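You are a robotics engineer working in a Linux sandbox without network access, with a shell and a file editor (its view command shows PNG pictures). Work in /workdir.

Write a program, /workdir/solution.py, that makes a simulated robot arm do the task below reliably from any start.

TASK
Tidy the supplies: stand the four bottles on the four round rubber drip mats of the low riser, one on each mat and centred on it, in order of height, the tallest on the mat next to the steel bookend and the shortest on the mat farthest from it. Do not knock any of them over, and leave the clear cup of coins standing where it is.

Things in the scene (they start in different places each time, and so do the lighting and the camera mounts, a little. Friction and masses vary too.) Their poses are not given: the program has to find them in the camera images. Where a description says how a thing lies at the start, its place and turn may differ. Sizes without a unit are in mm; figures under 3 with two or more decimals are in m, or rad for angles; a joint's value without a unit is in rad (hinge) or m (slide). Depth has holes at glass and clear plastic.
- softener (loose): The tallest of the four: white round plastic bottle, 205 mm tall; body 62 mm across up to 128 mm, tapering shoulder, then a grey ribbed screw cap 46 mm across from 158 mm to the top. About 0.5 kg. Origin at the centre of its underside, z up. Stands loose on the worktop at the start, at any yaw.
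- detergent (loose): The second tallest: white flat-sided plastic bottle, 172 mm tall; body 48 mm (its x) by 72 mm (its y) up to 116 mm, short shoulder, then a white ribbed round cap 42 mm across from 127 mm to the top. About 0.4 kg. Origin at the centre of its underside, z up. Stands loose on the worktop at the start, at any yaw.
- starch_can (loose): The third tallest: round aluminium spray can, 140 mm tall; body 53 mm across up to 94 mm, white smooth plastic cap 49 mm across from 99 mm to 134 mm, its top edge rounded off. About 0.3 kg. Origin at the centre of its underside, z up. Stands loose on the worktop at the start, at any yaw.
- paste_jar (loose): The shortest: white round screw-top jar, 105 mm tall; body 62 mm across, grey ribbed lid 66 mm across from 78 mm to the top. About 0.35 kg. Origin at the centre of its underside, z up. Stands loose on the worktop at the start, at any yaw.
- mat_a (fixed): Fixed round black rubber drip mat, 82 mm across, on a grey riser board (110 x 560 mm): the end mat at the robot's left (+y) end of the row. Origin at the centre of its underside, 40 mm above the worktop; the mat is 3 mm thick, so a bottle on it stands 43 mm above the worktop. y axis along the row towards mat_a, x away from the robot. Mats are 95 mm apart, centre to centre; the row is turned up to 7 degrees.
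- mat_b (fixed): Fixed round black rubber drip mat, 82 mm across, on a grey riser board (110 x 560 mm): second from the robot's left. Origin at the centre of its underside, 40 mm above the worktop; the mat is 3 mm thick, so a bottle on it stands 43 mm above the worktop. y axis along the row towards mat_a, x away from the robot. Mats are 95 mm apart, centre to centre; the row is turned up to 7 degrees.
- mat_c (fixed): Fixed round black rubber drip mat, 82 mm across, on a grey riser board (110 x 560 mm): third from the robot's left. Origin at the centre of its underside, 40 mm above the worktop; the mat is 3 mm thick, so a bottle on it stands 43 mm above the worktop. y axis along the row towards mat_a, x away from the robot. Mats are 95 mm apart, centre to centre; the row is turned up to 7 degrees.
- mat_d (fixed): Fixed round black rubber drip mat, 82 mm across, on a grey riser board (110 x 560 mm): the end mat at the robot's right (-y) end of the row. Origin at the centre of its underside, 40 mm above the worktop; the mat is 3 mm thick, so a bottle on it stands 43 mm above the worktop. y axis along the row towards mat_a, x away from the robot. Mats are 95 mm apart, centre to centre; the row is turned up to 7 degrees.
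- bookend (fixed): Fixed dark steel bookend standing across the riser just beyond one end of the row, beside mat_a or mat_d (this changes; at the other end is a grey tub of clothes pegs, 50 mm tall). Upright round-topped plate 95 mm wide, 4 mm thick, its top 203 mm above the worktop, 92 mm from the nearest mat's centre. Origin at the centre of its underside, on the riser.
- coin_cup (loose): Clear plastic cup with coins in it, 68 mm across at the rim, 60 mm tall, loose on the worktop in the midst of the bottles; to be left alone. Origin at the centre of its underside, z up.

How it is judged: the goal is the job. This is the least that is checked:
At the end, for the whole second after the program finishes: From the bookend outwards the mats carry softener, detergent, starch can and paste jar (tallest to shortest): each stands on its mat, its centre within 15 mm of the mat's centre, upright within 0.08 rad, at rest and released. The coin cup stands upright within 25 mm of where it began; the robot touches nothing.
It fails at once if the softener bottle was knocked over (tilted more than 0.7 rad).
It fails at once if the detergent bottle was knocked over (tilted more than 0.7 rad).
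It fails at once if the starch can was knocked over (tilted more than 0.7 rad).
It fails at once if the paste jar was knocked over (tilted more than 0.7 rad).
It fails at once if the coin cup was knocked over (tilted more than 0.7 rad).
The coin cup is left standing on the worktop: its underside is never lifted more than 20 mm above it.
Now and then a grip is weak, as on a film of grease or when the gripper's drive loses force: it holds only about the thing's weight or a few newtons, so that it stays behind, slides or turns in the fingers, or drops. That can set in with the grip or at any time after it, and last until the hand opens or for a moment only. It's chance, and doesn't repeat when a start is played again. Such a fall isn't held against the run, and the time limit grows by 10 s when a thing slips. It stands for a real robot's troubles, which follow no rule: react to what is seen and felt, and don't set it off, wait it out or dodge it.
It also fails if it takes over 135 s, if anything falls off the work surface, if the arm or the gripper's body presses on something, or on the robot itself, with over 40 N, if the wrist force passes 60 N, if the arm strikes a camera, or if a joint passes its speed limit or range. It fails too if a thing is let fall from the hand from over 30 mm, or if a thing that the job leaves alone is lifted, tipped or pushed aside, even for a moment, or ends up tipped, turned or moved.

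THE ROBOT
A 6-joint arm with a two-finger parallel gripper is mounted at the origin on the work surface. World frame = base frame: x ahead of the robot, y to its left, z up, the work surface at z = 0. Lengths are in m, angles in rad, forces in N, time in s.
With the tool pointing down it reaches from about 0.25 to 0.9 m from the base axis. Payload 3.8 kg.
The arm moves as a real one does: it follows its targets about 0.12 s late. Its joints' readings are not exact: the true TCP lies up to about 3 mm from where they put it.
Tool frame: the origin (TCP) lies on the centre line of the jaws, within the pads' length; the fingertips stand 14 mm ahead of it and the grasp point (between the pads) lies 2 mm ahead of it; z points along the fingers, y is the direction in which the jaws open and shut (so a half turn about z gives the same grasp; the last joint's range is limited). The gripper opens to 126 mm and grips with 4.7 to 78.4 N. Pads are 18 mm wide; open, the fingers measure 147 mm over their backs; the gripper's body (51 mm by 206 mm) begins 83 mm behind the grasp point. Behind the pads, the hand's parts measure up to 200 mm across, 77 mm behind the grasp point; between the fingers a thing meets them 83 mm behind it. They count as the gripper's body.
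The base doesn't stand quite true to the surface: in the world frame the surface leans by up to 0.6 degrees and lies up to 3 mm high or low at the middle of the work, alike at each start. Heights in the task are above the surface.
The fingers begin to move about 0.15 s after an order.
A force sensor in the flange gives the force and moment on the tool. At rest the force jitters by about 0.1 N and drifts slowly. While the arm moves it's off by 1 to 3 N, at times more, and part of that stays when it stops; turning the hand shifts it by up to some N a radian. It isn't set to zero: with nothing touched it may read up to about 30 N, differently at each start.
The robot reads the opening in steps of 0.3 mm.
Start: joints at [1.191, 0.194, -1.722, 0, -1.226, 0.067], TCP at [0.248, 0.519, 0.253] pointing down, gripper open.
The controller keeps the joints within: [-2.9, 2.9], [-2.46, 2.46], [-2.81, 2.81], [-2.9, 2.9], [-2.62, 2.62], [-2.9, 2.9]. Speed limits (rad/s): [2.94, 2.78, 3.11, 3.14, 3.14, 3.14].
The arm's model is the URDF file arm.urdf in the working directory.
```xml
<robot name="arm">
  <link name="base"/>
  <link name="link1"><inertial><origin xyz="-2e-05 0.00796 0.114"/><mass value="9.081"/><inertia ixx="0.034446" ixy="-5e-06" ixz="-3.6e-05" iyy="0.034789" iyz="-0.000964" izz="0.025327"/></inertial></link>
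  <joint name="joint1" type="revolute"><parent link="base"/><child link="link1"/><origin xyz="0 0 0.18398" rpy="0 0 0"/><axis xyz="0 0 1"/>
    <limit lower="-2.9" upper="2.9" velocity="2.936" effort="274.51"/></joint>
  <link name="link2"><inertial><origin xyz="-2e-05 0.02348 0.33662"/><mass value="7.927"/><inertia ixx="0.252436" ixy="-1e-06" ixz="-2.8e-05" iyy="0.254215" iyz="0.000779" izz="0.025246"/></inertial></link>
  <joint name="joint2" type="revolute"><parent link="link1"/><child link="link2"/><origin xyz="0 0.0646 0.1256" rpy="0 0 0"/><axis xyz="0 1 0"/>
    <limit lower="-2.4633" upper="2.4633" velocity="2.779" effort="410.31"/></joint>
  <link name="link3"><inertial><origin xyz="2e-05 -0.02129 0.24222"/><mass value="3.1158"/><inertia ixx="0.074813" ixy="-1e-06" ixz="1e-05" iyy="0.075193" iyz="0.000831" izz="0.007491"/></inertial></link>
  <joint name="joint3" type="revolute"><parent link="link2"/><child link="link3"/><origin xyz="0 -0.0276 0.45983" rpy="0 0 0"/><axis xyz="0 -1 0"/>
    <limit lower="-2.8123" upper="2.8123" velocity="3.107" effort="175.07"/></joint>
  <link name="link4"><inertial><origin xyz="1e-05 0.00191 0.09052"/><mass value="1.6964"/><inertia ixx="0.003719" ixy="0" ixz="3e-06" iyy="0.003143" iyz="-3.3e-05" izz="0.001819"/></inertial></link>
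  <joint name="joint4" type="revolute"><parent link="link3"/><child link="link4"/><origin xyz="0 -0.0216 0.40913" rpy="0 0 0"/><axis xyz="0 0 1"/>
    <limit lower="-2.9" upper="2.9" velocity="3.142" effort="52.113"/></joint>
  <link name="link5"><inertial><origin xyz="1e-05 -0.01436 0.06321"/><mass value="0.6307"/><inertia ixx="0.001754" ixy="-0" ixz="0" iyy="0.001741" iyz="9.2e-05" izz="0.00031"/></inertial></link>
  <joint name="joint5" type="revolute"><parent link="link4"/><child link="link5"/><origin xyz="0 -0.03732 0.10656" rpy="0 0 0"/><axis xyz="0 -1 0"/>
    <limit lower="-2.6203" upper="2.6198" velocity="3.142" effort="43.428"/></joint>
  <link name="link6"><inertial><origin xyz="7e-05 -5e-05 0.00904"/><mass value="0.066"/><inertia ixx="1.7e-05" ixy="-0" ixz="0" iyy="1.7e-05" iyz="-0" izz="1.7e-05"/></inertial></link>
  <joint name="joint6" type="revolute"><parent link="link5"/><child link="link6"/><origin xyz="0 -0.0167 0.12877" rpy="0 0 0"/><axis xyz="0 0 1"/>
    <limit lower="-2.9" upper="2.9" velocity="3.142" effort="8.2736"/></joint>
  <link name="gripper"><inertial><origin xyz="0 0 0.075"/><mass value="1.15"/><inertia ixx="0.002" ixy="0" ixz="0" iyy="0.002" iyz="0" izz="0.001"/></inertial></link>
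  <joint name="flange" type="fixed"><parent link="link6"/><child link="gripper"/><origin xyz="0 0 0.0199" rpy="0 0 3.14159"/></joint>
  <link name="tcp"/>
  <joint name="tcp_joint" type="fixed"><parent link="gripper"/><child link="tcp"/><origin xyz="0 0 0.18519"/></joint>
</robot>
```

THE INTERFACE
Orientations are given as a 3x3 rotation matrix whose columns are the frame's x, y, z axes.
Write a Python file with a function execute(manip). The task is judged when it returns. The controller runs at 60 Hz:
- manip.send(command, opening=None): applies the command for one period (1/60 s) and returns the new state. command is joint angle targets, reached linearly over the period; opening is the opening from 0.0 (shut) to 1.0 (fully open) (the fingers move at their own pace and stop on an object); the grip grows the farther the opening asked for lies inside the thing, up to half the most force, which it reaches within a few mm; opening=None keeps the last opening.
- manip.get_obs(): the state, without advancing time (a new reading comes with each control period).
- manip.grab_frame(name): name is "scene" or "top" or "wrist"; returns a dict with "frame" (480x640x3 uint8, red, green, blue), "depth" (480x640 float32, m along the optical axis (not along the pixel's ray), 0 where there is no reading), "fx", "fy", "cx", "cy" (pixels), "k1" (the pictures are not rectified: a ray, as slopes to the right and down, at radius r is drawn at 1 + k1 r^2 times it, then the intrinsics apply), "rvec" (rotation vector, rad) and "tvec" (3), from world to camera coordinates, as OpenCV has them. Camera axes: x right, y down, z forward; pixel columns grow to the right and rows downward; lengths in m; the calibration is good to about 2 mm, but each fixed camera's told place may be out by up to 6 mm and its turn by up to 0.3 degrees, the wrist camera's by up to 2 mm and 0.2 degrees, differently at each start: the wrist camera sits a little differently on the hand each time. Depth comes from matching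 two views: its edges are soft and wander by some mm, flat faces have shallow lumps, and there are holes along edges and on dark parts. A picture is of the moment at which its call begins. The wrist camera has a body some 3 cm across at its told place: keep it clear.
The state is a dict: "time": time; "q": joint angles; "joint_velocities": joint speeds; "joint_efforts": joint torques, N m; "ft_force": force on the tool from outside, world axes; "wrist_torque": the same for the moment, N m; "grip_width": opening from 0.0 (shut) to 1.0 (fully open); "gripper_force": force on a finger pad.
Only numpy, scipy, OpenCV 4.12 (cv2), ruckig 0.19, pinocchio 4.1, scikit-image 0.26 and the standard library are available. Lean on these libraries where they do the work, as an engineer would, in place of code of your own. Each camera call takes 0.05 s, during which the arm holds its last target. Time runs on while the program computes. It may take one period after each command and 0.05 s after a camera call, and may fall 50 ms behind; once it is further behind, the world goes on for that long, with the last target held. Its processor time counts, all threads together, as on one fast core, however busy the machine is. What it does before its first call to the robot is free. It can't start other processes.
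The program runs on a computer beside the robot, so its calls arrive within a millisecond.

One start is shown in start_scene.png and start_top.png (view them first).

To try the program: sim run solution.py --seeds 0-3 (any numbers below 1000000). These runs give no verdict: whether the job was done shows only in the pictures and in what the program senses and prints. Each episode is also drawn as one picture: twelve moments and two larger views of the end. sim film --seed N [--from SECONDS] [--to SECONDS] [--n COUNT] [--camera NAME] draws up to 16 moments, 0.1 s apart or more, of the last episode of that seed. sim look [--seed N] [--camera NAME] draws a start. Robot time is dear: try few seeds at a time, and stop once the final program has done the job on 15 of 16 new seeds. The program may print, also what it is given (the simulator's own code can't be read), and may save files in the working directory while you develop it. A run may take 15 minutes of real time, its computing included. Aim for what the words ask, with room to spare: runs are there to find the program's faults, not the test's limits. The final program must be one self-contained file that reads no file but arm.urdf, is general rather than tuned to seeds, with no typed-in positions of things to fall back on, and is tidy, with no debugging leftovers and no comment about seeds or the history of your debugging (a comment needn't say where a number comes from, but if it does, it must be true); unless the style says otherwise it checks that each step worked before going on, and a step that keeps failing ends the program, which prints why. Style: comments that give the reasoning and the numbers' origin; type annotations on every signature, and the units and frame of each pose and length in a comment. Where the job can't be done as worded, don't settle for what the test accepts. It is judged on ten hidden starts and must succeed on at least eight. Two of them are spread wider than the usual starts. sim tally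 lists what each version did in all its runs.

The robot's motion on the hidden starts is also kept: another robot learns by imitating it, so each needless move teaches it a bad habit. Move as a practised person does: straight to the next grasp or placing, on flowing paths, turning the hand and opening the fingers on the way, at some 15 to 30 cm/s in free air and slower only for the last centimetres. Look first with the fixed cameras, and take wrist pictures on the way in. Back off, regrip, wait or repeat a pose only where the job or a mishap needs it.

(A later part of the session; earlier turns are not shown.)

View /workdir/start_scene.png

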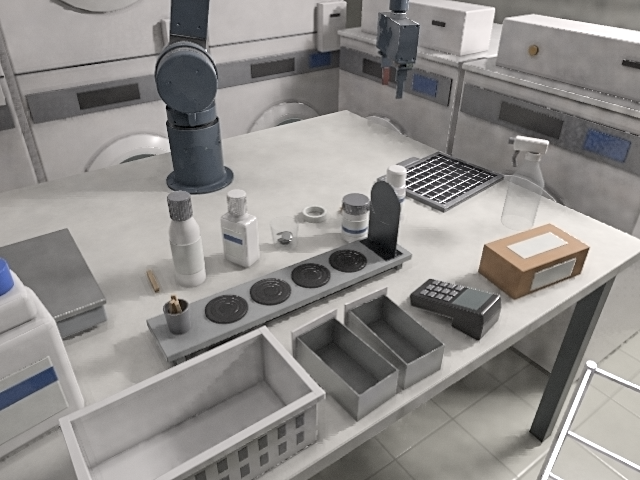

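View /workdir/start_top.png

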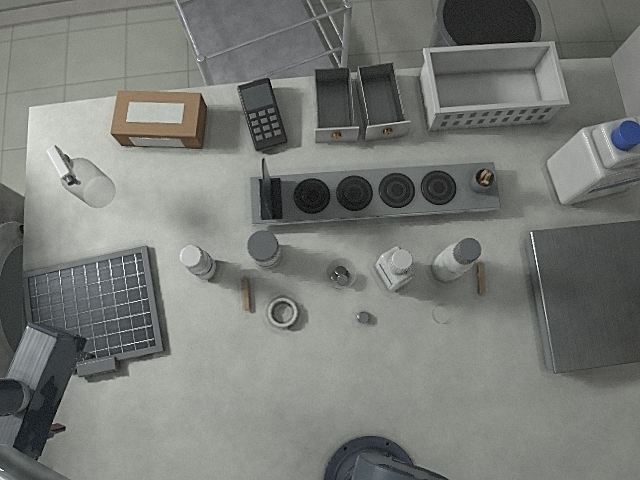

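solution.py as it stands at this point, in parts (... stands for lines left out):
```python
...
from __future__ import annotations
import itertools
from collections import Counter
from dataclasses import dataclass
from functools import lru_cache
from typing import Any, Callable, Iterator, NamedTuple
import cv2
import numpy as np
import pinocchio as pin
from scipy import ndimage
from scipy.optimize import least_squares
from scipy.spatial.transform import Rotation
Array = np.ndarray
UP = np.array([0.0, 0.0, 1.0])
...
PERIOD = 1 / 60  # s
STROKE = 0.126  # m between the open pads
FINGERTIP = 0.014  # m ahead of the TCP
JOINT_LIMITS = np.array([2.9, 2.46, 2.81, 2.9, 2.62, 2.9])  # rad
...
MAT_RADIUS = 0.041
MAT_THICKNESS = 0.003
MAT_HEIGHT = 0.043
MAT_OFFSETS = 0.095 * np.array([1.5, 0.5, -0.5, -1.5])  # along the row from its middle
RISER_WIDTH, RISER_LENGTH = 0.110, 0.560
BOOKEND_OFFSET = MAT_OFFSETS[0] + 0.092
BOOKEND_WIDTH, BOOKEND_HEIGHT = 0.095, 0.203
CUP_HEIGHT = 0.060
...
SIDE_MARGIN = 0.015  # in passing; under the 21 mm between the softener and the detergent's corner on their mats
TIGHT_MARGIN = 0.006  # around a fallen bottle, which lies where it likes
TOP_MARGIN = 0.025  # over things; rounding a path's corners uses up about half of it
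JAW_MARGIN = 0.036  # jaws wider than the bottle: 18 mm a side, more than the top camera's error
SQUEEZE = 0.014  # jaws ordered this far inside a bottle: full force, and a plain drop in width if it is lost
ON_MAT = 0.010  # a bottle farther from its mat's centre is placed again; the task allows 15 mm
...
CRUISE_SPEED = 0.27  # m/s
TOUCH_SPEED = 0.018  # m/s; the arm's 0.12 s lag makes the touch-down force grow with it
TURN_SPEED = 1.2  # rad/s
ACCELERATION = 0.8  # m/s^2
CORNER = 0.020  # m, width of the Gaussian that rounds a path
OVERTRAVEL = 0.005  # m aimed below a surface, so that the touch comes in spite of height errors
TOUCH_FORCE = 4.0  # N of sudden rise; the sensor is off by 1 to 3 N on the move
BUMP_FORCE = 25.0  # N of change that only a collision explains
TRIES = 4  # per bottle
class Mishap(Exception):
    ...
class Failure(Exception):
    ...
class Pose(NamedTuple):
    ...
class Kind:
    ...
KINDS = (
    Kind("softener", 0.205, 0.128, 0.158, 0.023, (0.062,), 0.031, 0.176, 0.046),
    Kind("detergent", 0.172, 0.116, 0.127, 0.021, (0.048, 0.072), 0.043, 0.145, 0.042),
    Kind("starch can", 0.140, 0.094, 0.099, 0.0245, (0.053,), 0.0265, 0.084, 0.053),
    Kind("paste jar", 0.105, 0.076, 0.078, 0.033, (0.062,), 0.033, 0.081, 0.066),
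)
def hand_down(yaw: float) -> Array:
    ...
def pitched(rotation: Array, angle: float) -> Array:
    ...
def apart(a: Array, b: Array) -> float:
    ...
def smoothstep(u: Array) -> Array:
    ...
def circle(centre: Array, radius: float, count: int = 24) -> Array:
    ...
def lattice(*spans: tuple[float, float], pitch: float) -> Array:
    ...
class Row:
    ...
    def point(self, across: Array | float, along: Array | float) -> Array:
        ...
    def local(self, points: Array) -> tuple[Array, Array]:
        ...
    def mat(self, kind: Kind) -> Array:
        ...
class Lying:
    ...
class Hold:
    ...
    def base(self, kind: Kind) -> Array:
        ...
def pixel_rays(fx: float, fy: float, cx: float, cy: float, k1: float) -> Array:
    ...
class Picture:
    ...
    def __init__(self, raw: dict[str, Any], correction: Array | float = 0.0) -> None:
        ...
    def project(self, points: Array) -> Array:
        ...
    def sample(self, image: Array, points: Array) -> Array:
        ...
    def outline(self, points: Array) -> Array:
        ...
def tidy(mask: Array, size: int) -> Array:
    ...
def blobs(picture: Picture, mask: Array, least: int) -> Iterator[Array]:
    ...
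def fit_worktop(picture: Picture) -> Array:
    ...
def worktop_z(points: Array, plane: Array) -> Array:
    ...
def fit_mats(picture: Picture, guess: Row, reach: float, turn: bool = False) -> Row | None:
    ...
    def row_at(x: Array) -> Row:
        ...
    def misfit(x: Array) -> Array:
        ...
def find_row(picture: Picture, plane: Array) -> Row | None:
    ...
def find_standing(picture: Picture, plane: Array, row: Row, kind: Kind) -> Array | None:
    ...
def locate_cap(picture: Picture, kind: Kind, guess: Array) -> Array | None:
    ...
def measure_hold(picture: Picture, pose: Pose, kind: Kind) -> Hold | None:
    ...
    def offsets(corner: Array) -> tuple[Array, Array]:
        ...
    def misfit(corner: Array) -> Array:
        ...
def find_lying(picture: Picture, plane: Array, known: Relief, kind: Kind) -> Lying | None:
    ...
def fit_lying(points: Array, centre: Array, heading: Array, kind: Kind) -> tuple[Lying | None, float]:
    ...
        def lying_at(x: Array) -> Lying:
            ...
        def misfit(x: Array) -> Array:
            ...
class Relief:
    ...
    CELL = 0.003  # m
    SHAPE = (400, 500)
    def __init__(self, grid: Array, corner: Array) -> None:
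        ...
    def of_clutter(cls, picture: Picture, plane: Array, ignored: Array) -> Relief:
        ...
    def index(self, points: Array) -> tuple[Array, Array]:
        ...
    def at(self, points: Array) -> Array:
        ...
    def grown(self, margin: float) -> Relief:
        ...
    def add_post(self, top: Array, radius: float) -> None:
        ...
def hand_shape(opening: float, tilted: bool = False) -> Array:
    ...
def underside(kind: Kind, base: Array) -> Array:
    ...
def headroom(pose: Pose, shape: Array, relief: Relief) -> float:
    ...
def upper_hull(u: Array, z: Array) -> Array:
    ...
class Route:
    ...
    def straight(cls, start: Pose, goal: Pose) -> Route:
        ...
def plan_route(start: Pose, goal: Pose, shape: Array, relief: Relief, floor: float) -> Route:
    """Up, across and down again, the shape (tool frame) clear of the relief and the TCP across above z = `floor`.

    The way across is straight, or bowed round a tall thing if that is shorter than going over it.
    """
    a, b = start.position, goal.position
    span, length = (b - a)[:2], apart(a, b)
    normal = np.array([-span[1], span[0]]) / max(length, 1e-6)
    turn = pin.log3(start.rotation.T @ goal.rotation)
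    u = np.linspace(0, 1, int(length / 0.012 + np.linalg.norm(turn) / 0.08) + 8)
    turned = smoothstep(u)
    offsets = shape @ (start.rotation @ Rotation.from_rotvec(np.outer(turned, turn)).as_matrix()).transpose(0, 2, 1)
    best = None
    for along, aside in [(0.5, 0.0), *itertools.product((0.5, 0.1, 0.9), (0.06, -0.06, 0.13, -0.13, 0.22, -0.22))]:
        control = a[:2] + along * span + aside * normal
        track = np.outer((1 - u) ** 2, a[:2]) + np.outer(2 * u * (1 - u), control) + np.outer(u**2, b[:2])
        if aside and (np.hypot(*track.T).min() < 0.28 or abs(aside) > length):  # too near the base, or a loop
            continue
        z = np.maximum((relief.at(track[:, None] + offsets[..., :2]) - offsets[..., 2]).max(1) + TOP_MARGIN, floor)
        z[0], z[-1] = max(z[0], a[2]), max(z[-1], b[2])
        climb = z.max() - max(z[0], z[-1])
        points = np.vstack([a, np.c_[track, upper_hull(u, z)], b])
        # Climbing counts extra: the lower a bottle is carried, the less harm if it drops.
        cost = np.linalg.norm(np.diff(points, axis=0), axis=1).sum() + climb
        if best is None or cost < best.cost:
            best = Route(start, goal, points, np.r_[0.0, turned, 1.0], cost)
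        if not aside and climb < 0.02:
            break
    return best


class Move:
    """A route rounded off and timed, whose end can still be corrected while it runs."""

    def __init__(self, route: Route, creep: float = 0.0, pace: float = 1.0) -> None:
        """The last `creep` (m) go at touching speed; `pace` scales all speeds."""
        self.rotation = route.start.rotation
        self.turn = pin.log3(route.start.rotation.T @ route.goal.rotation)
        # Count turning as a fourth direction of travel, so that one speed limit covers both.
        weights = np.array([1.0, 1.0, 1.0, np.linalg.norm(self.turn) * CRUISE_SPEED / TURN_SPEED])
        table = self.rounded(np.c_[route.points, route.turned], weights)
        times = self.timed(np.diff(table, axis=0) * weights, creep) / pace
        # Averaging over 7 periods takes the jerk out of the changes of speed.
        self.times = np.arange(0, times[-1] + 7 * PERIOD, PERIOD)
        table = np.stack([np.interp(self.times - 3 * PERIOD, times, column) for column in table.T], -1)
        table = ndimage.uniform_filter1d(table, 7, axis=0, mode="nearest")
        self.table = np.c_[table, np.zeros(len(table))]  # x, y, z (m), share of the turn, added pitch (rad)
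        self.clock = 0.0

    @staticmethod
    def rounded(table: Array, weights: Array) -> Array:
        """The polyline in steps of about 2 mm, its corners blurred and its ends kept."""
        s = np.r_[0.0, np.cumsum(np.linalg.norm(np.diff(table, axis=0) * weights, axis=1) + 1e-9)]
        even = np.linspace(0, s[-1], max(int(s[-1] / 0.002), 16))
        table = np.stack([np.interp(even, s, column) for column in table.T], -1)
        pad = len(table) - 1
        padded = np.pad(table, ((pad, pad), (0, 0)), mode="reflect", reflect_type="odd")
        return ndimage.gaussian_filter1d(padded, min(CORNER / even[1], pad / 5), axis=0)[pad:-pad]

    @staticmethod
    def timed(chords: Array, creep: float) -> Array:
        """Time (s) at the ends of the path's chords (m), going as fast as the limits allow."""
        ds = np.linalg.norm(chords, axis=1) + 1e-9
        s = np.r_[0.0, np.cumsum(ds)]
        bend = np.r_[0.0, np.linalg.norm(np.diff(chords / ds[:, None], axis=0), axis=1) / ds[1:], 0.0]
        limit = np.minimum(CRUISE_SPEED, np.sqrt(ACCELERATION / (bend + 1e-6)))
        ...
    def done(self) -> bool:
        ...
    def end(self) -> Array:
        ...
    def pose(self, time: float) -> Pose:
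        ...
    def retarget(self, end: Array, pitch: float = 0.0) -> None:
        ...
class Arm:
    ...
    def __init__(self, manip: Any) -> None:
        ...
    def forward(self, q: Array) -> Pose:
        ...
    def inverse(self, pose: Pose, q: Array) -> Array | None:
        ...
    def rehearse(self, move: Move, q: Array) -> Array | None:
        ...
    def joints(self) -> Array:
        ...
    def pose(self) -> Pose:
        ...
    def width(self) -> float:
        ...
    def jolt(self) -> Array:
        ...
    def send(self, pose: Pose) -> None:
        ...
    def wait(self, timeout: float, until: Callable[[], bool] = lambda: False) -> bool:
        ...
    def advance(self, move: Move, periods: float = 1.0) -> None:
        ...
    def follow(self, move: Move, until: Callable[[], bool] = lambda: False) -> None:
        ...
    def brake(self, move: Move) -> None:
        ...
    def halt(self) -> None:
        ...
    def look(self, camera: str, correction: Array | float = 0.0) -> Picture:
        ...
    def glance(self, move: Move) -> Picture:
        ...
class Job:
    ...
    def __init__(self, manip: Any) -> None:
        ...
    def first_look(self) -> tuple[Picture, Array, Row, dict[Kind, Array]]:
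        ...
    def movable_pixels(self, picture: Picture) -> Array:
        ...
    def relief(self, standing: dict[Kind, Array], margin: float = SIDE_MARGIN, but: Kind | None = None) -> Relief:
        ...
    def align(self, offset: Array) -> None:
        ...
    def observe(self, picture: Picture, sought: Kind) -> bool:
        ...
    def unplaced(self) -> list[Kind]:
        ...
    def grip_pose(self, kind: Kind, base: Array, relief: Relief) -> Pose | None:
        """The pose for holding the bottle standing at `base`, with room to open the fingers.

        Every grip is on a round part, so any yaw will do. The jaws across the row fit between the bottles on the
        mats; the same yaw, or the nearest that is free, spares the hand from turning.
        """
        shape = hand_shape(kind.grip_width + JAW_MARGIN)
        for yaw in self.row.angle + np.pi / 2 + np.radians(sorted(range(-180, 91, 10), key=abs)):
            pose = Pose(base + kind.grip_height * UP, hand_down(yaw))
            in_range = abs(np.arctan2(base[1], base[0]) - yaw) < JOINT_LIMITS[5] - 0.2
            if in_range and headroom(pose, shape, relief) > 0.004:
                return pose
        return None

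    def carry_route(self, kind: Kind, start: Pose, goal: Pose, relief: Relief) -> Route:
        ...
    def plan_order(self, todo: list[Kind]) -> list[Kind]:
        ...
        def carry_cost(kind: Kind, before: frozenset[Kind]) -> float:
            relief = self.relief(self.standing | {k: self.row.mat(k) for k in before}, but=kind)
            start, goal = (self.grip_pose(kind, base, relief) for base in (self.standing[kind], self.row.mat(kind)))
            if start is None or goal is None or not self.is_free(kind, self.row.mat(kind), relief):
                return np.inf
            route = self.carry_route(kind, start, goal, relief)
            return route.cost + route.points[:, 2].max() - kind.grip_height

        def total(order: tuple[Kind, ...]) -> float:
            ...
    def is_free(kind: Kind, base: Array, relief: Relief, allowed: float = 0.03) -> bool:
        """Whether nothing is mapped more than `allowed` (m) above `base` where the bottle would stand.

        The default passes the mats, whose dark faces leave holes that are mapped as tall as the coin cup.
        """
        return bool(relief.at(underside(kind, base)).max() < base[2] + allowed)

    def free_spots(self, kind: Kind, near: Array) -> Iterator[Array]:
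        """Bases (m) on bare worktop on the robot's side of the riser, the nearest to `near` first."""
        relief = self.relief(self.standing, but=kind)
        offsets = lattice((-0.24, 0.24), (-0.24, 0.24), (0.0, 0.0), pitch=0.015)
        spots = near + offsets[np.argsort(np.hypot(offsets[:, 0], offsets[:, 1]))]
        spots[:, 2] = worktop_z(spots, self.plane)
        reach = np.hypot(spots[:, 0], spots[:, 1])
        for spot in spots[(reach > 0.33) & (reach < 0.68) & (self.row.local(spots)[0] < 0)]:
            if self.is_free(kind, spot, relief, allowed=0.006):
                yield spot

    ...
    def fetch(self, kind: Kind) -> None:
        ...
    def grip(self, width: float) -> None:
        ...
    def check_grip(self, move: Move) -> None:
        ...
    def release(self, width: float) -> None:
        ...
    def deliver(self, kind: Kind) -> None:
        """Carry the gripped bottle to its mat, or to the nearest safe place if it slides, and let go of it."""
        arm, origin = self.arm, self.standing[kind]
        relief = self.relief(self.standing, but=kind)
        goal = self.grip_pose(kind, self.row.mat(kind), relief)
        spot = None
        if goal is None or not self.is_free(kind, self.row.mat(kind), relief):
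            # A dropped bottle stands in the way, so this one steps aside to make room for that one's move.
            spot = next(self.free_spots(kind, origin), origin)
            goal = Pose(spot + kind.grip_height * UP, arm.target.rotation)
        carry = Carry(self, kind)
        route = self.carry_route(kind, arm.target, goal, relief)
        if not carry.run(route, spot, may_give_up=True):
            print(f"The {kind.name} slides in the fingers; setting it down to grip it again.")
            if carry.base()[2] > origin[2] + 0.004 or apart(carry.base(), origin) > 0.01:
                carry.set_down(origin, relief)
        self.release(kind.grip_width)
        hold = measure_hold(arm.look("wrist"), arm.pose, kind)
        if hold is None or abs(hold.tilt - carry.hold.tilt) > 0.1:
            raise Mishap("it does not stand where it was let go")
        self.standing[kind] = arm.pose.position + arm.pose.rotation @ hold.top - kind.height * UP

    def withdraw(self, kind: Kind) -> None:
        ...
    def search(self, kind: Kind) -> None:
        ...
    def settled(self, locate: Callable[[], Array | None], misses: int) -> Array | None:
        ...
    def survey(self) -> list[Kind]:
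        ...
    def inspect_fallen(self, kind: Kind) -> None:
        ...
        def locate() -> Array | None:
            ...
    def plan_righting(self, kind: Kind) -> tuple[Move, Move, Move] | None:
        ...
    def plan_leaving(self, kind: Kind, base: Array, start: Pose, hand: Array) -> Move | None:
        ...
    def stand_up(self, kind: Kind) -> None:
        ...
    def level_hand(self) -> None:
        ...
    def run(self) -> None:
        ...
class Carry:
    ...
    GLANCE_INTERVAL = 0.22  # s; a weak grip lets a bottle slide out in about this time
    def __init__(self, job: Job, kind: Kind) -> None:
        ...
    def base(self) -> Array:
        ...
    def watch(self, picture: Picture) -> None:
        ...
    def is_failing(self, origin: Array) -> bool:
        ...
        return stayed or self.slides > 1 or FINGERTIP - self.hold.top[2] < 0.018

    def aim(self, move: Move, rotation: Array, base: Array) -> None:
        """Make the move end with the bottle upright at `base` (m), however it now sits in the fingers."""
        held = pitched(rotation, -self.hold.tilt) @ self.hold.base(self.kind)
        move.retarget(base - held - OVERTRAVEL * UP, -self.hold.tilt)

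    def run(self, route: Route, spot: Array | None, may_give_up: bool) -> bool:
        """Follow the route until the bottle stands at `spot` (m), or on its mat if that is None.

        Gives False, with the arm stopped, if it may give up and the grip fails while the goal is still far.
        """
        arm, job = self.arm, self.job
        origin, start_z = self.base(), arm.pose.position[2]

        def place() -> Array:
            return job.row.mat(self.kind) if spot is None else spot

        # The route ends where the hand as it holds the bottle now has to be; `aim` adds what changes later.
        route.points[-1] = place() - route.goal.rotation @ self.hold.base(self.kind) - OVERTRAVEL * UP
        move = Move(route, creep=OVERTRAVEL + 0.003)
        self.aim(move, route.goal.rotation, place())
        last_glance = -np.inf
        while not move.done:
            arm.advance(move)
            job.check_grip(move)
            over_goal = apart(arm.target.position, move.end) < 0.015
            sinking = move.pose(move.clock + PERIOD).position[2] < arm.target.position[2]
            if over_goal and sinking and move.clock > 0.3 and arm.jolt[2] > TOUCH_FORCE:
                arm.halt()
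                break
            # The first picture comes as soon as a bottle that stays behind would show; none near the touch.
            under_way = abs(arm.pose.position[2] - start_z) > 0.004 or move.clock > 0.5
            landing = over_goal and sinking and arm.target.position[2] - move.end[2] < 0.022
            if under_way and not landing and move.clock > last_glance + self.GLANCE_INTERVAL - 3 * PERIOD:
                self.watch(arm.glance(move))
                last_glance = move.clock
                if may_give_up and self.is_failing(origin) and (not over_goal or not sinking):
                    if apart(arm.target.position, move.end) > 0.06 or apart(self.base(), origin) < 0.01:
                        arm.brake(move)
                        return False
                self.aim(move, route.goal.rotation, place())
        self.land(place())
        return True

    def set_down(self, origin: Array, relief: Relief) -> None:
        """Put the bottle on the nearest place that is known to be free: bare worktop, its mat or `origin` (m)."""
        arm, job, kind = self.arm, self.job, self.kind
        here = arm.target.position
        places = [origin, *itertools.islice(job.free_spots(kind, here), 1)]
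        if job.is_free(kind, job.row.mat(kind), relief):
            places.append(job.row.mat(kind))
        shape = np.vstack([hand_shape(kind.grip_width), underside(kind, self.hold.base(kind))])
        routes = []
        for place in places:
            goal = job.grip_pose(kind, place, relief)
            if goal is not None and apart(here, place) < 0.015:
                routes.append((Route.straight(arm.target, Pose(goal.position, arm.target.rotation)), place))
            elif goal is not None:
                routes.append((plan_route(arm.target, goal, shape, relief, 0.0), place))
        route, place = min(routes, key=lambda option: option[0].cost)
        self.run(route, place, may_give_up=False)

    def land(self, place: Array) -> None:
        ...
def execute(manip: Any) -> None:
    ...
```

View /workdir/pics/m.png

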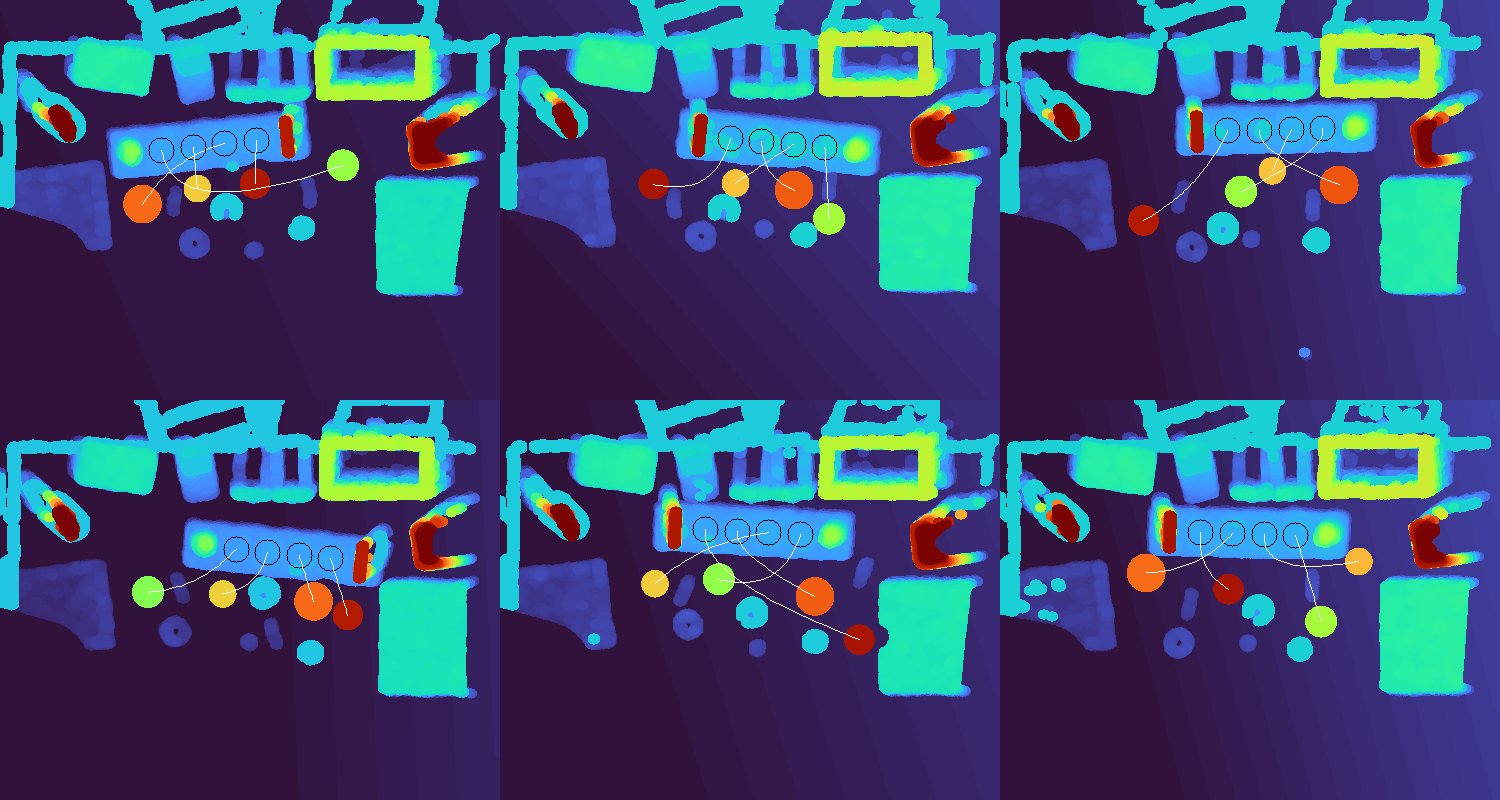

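```bash
cd /workdir; cat > ed3.py <<'E'
s=open('solution.py').read()
def rep(a,b):
    global s
    assert s.count(a)==1,a
    s=s.replace(a,b)
rep('headroom(pose, shape, relief) > 0.004','headroom(pose, shape, relief) > 0.01')
rep('''            relief = self.relief(self.standing | {k: self.row.mat(k) for k in before}, but=kind)
''','''            standing = self.standing | {k: self.row.mat(k) for k in before}
            relief = self.relief(standing, but=kind)
''')
rep('not self.is_free(kind, self.row.mat(kind), relief):\n                return np.inf','not self.mat_is_free(kind, standing):\n                return np.inf')
a=s.index('    @staticmethod\n    def is_free');b=s.index('    def free_spots')
s=s[:a]+'''    def mat_is_free(self, kind: Kind, standing: dict[Kind, Array]) -> bool:
        """Whether the other bottles, at these bases (m), leave room for this one on its mat."""
        return all(apart(base, self.row.mat(kind)) > kind.radius + other.radius + 0.005
                   for other, base in standing.items() if other != kind)

'''+s[b:]
rep('if self.is_free(kind, spot, relief, allowed=0.006):','if relief.at(underside(kind, spot)).max() < spot[2] + 0.006:')
a=s.index('        spot = None\n');b=s.index('        carry = Carry(')
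s=s[:a]+'''        if goal is None or not self.mat_is_free(kind, self.standing):
            self.release(kind.grip_width)
            raise Failure(f"there is no room for the {kind.name} on its mat")
'''+s[b:]
rep('carry.run(route, spot, may_give_up=True)','carry.run(route)')
rep('def run(self, route: Route, spot: Array | None, may_give_up: bool) -> bool:','def run(self, route: Route, spot: Array | None = None) -> bool:')
rep('Gives False, with the arm stopped, if it may give up and the grip fails while the goal is still far.','Gives False, with the arm stopped, if the grip fails while the mat is still far off.')
rep('if may_give_up and self','if spot is None and self')
rep('self.run(route, place, may_give_up=False)','self.run(route, place)')
rep('''        places = [origin, *itertools.islice(job.free_spots(kind, here), 1)]
        if job.is_free(kind, job.row.mat(kind), relief):
            places.append(job.row.mat(kind))
''','''        places = [origin, job.row.mat(kind), *itertools.islice(job.free_spots(kind, here), 1)]
''')
open('solution.py','w').write(s)
E
python3 ed3.py; cat > mk.sh <<'E'
(cat solution.py; echo "INJECT=${2:-None}"; cat wrap.txt) > $1
E
sh mk.sh dev.py; sim run dev.py --seeds 3-8
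```

```text
seed 3: ran (24.78 s, 0.62 s of it while the program computed)
  peaks (forces smoothed over 0.04 s; joint_speed as a share of its limit): {'wrist_N': 21.68, 'joint_speed': 0.33}
  printed:
    Done. Measured from the mats' centres: softener 1 mm, detergent 1 mm, starch can 0 mm, paste jar 1 mm.
    log d85bc3 gaps []
seed 4: ran (24.05 s, 0.95 s of it while the program computed)
  peaks (forces smoothed over 0.04 s; joint_speed as a share of its limit): {'wrist_N': 28.3, 'joint_speed': 0.27}
  printed:
    Done. Measured from the mats' centres: softener 0 mm, detergent 1 mm, starch can 1 mm, paste jar 3 mm.
    log 27e137 gaps []
seed 5: ran (27.91 s, 0.88 s of it while the program computed)
  peaks (forces smoothed over 0.04 s; joint_speed as a share of its limit): {'wrist_N': 20.84, 'joint_speed': 0.28}
  printed:
    Done. Measured from the mats' centres: softener 1 mm, detergent 1 mm, starch can 3 mm, paste jar 3 mm.
    log 357b30 gaps []
seed 6: ran (26.02 s, 0.82 s of it while the program computed)
  peaks (forces smoothed over 0.04 s; joint_speed as a share of its limit): {'wrist_N': 22.17, 'joint_speed': 0.28}
  printed:
    Done. Measured from the mats' centres: softener 1 mm, detergent 1 mm, starch can 1 mm, paste jar 2 mm.
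    log 94a5c0 gaps []
seed 7: ran (25.32 s, 0.18 s of it while the program computed)
  peaks (forces smoothed over 0.04 s; joint_speed as a share of its limit): {'wrist_N': 27.04, 'joint_speed': 0.47}
  printed:
    Done. Measured from the mats' centres: softener 1 mm, detergent 1 mm, starch can 1 mm, paste jar 1 mm.
    log 09a3b7 gaps []
seed 8: ran (28.56 s, 0.36 s of it while the program computed)
  peaks (forces smoothed over 0.04 s; joint_speed as a share of its limit): {'wrist_N': 23.41, 'joint_speed': 0.32}
  printed:
    The softener slides in the fingers; setting it down to grip it again.
    Done. Measured from the mats' centres: softener 5 mm, detergent 3 mm, starch can 1 mm, paste jar 1 mm.
    log e3a5ec gaps []
seed 3 drawn, picture: /workdir/pics/film_21_3.png
seed 4 drawn, picture: /workdir/pics/film_21_4.png
seed 5 drawn, picture: /workdir/pics/film_21_5.png
seed 6 drawn, picture: /workdir/pics/film_21_6.png
seed 7 drawn, picture: /workdir/pics/film_21_7.png
seed 8 drawn, picture: /workdir/pics/film_21_8.png
6 run
```

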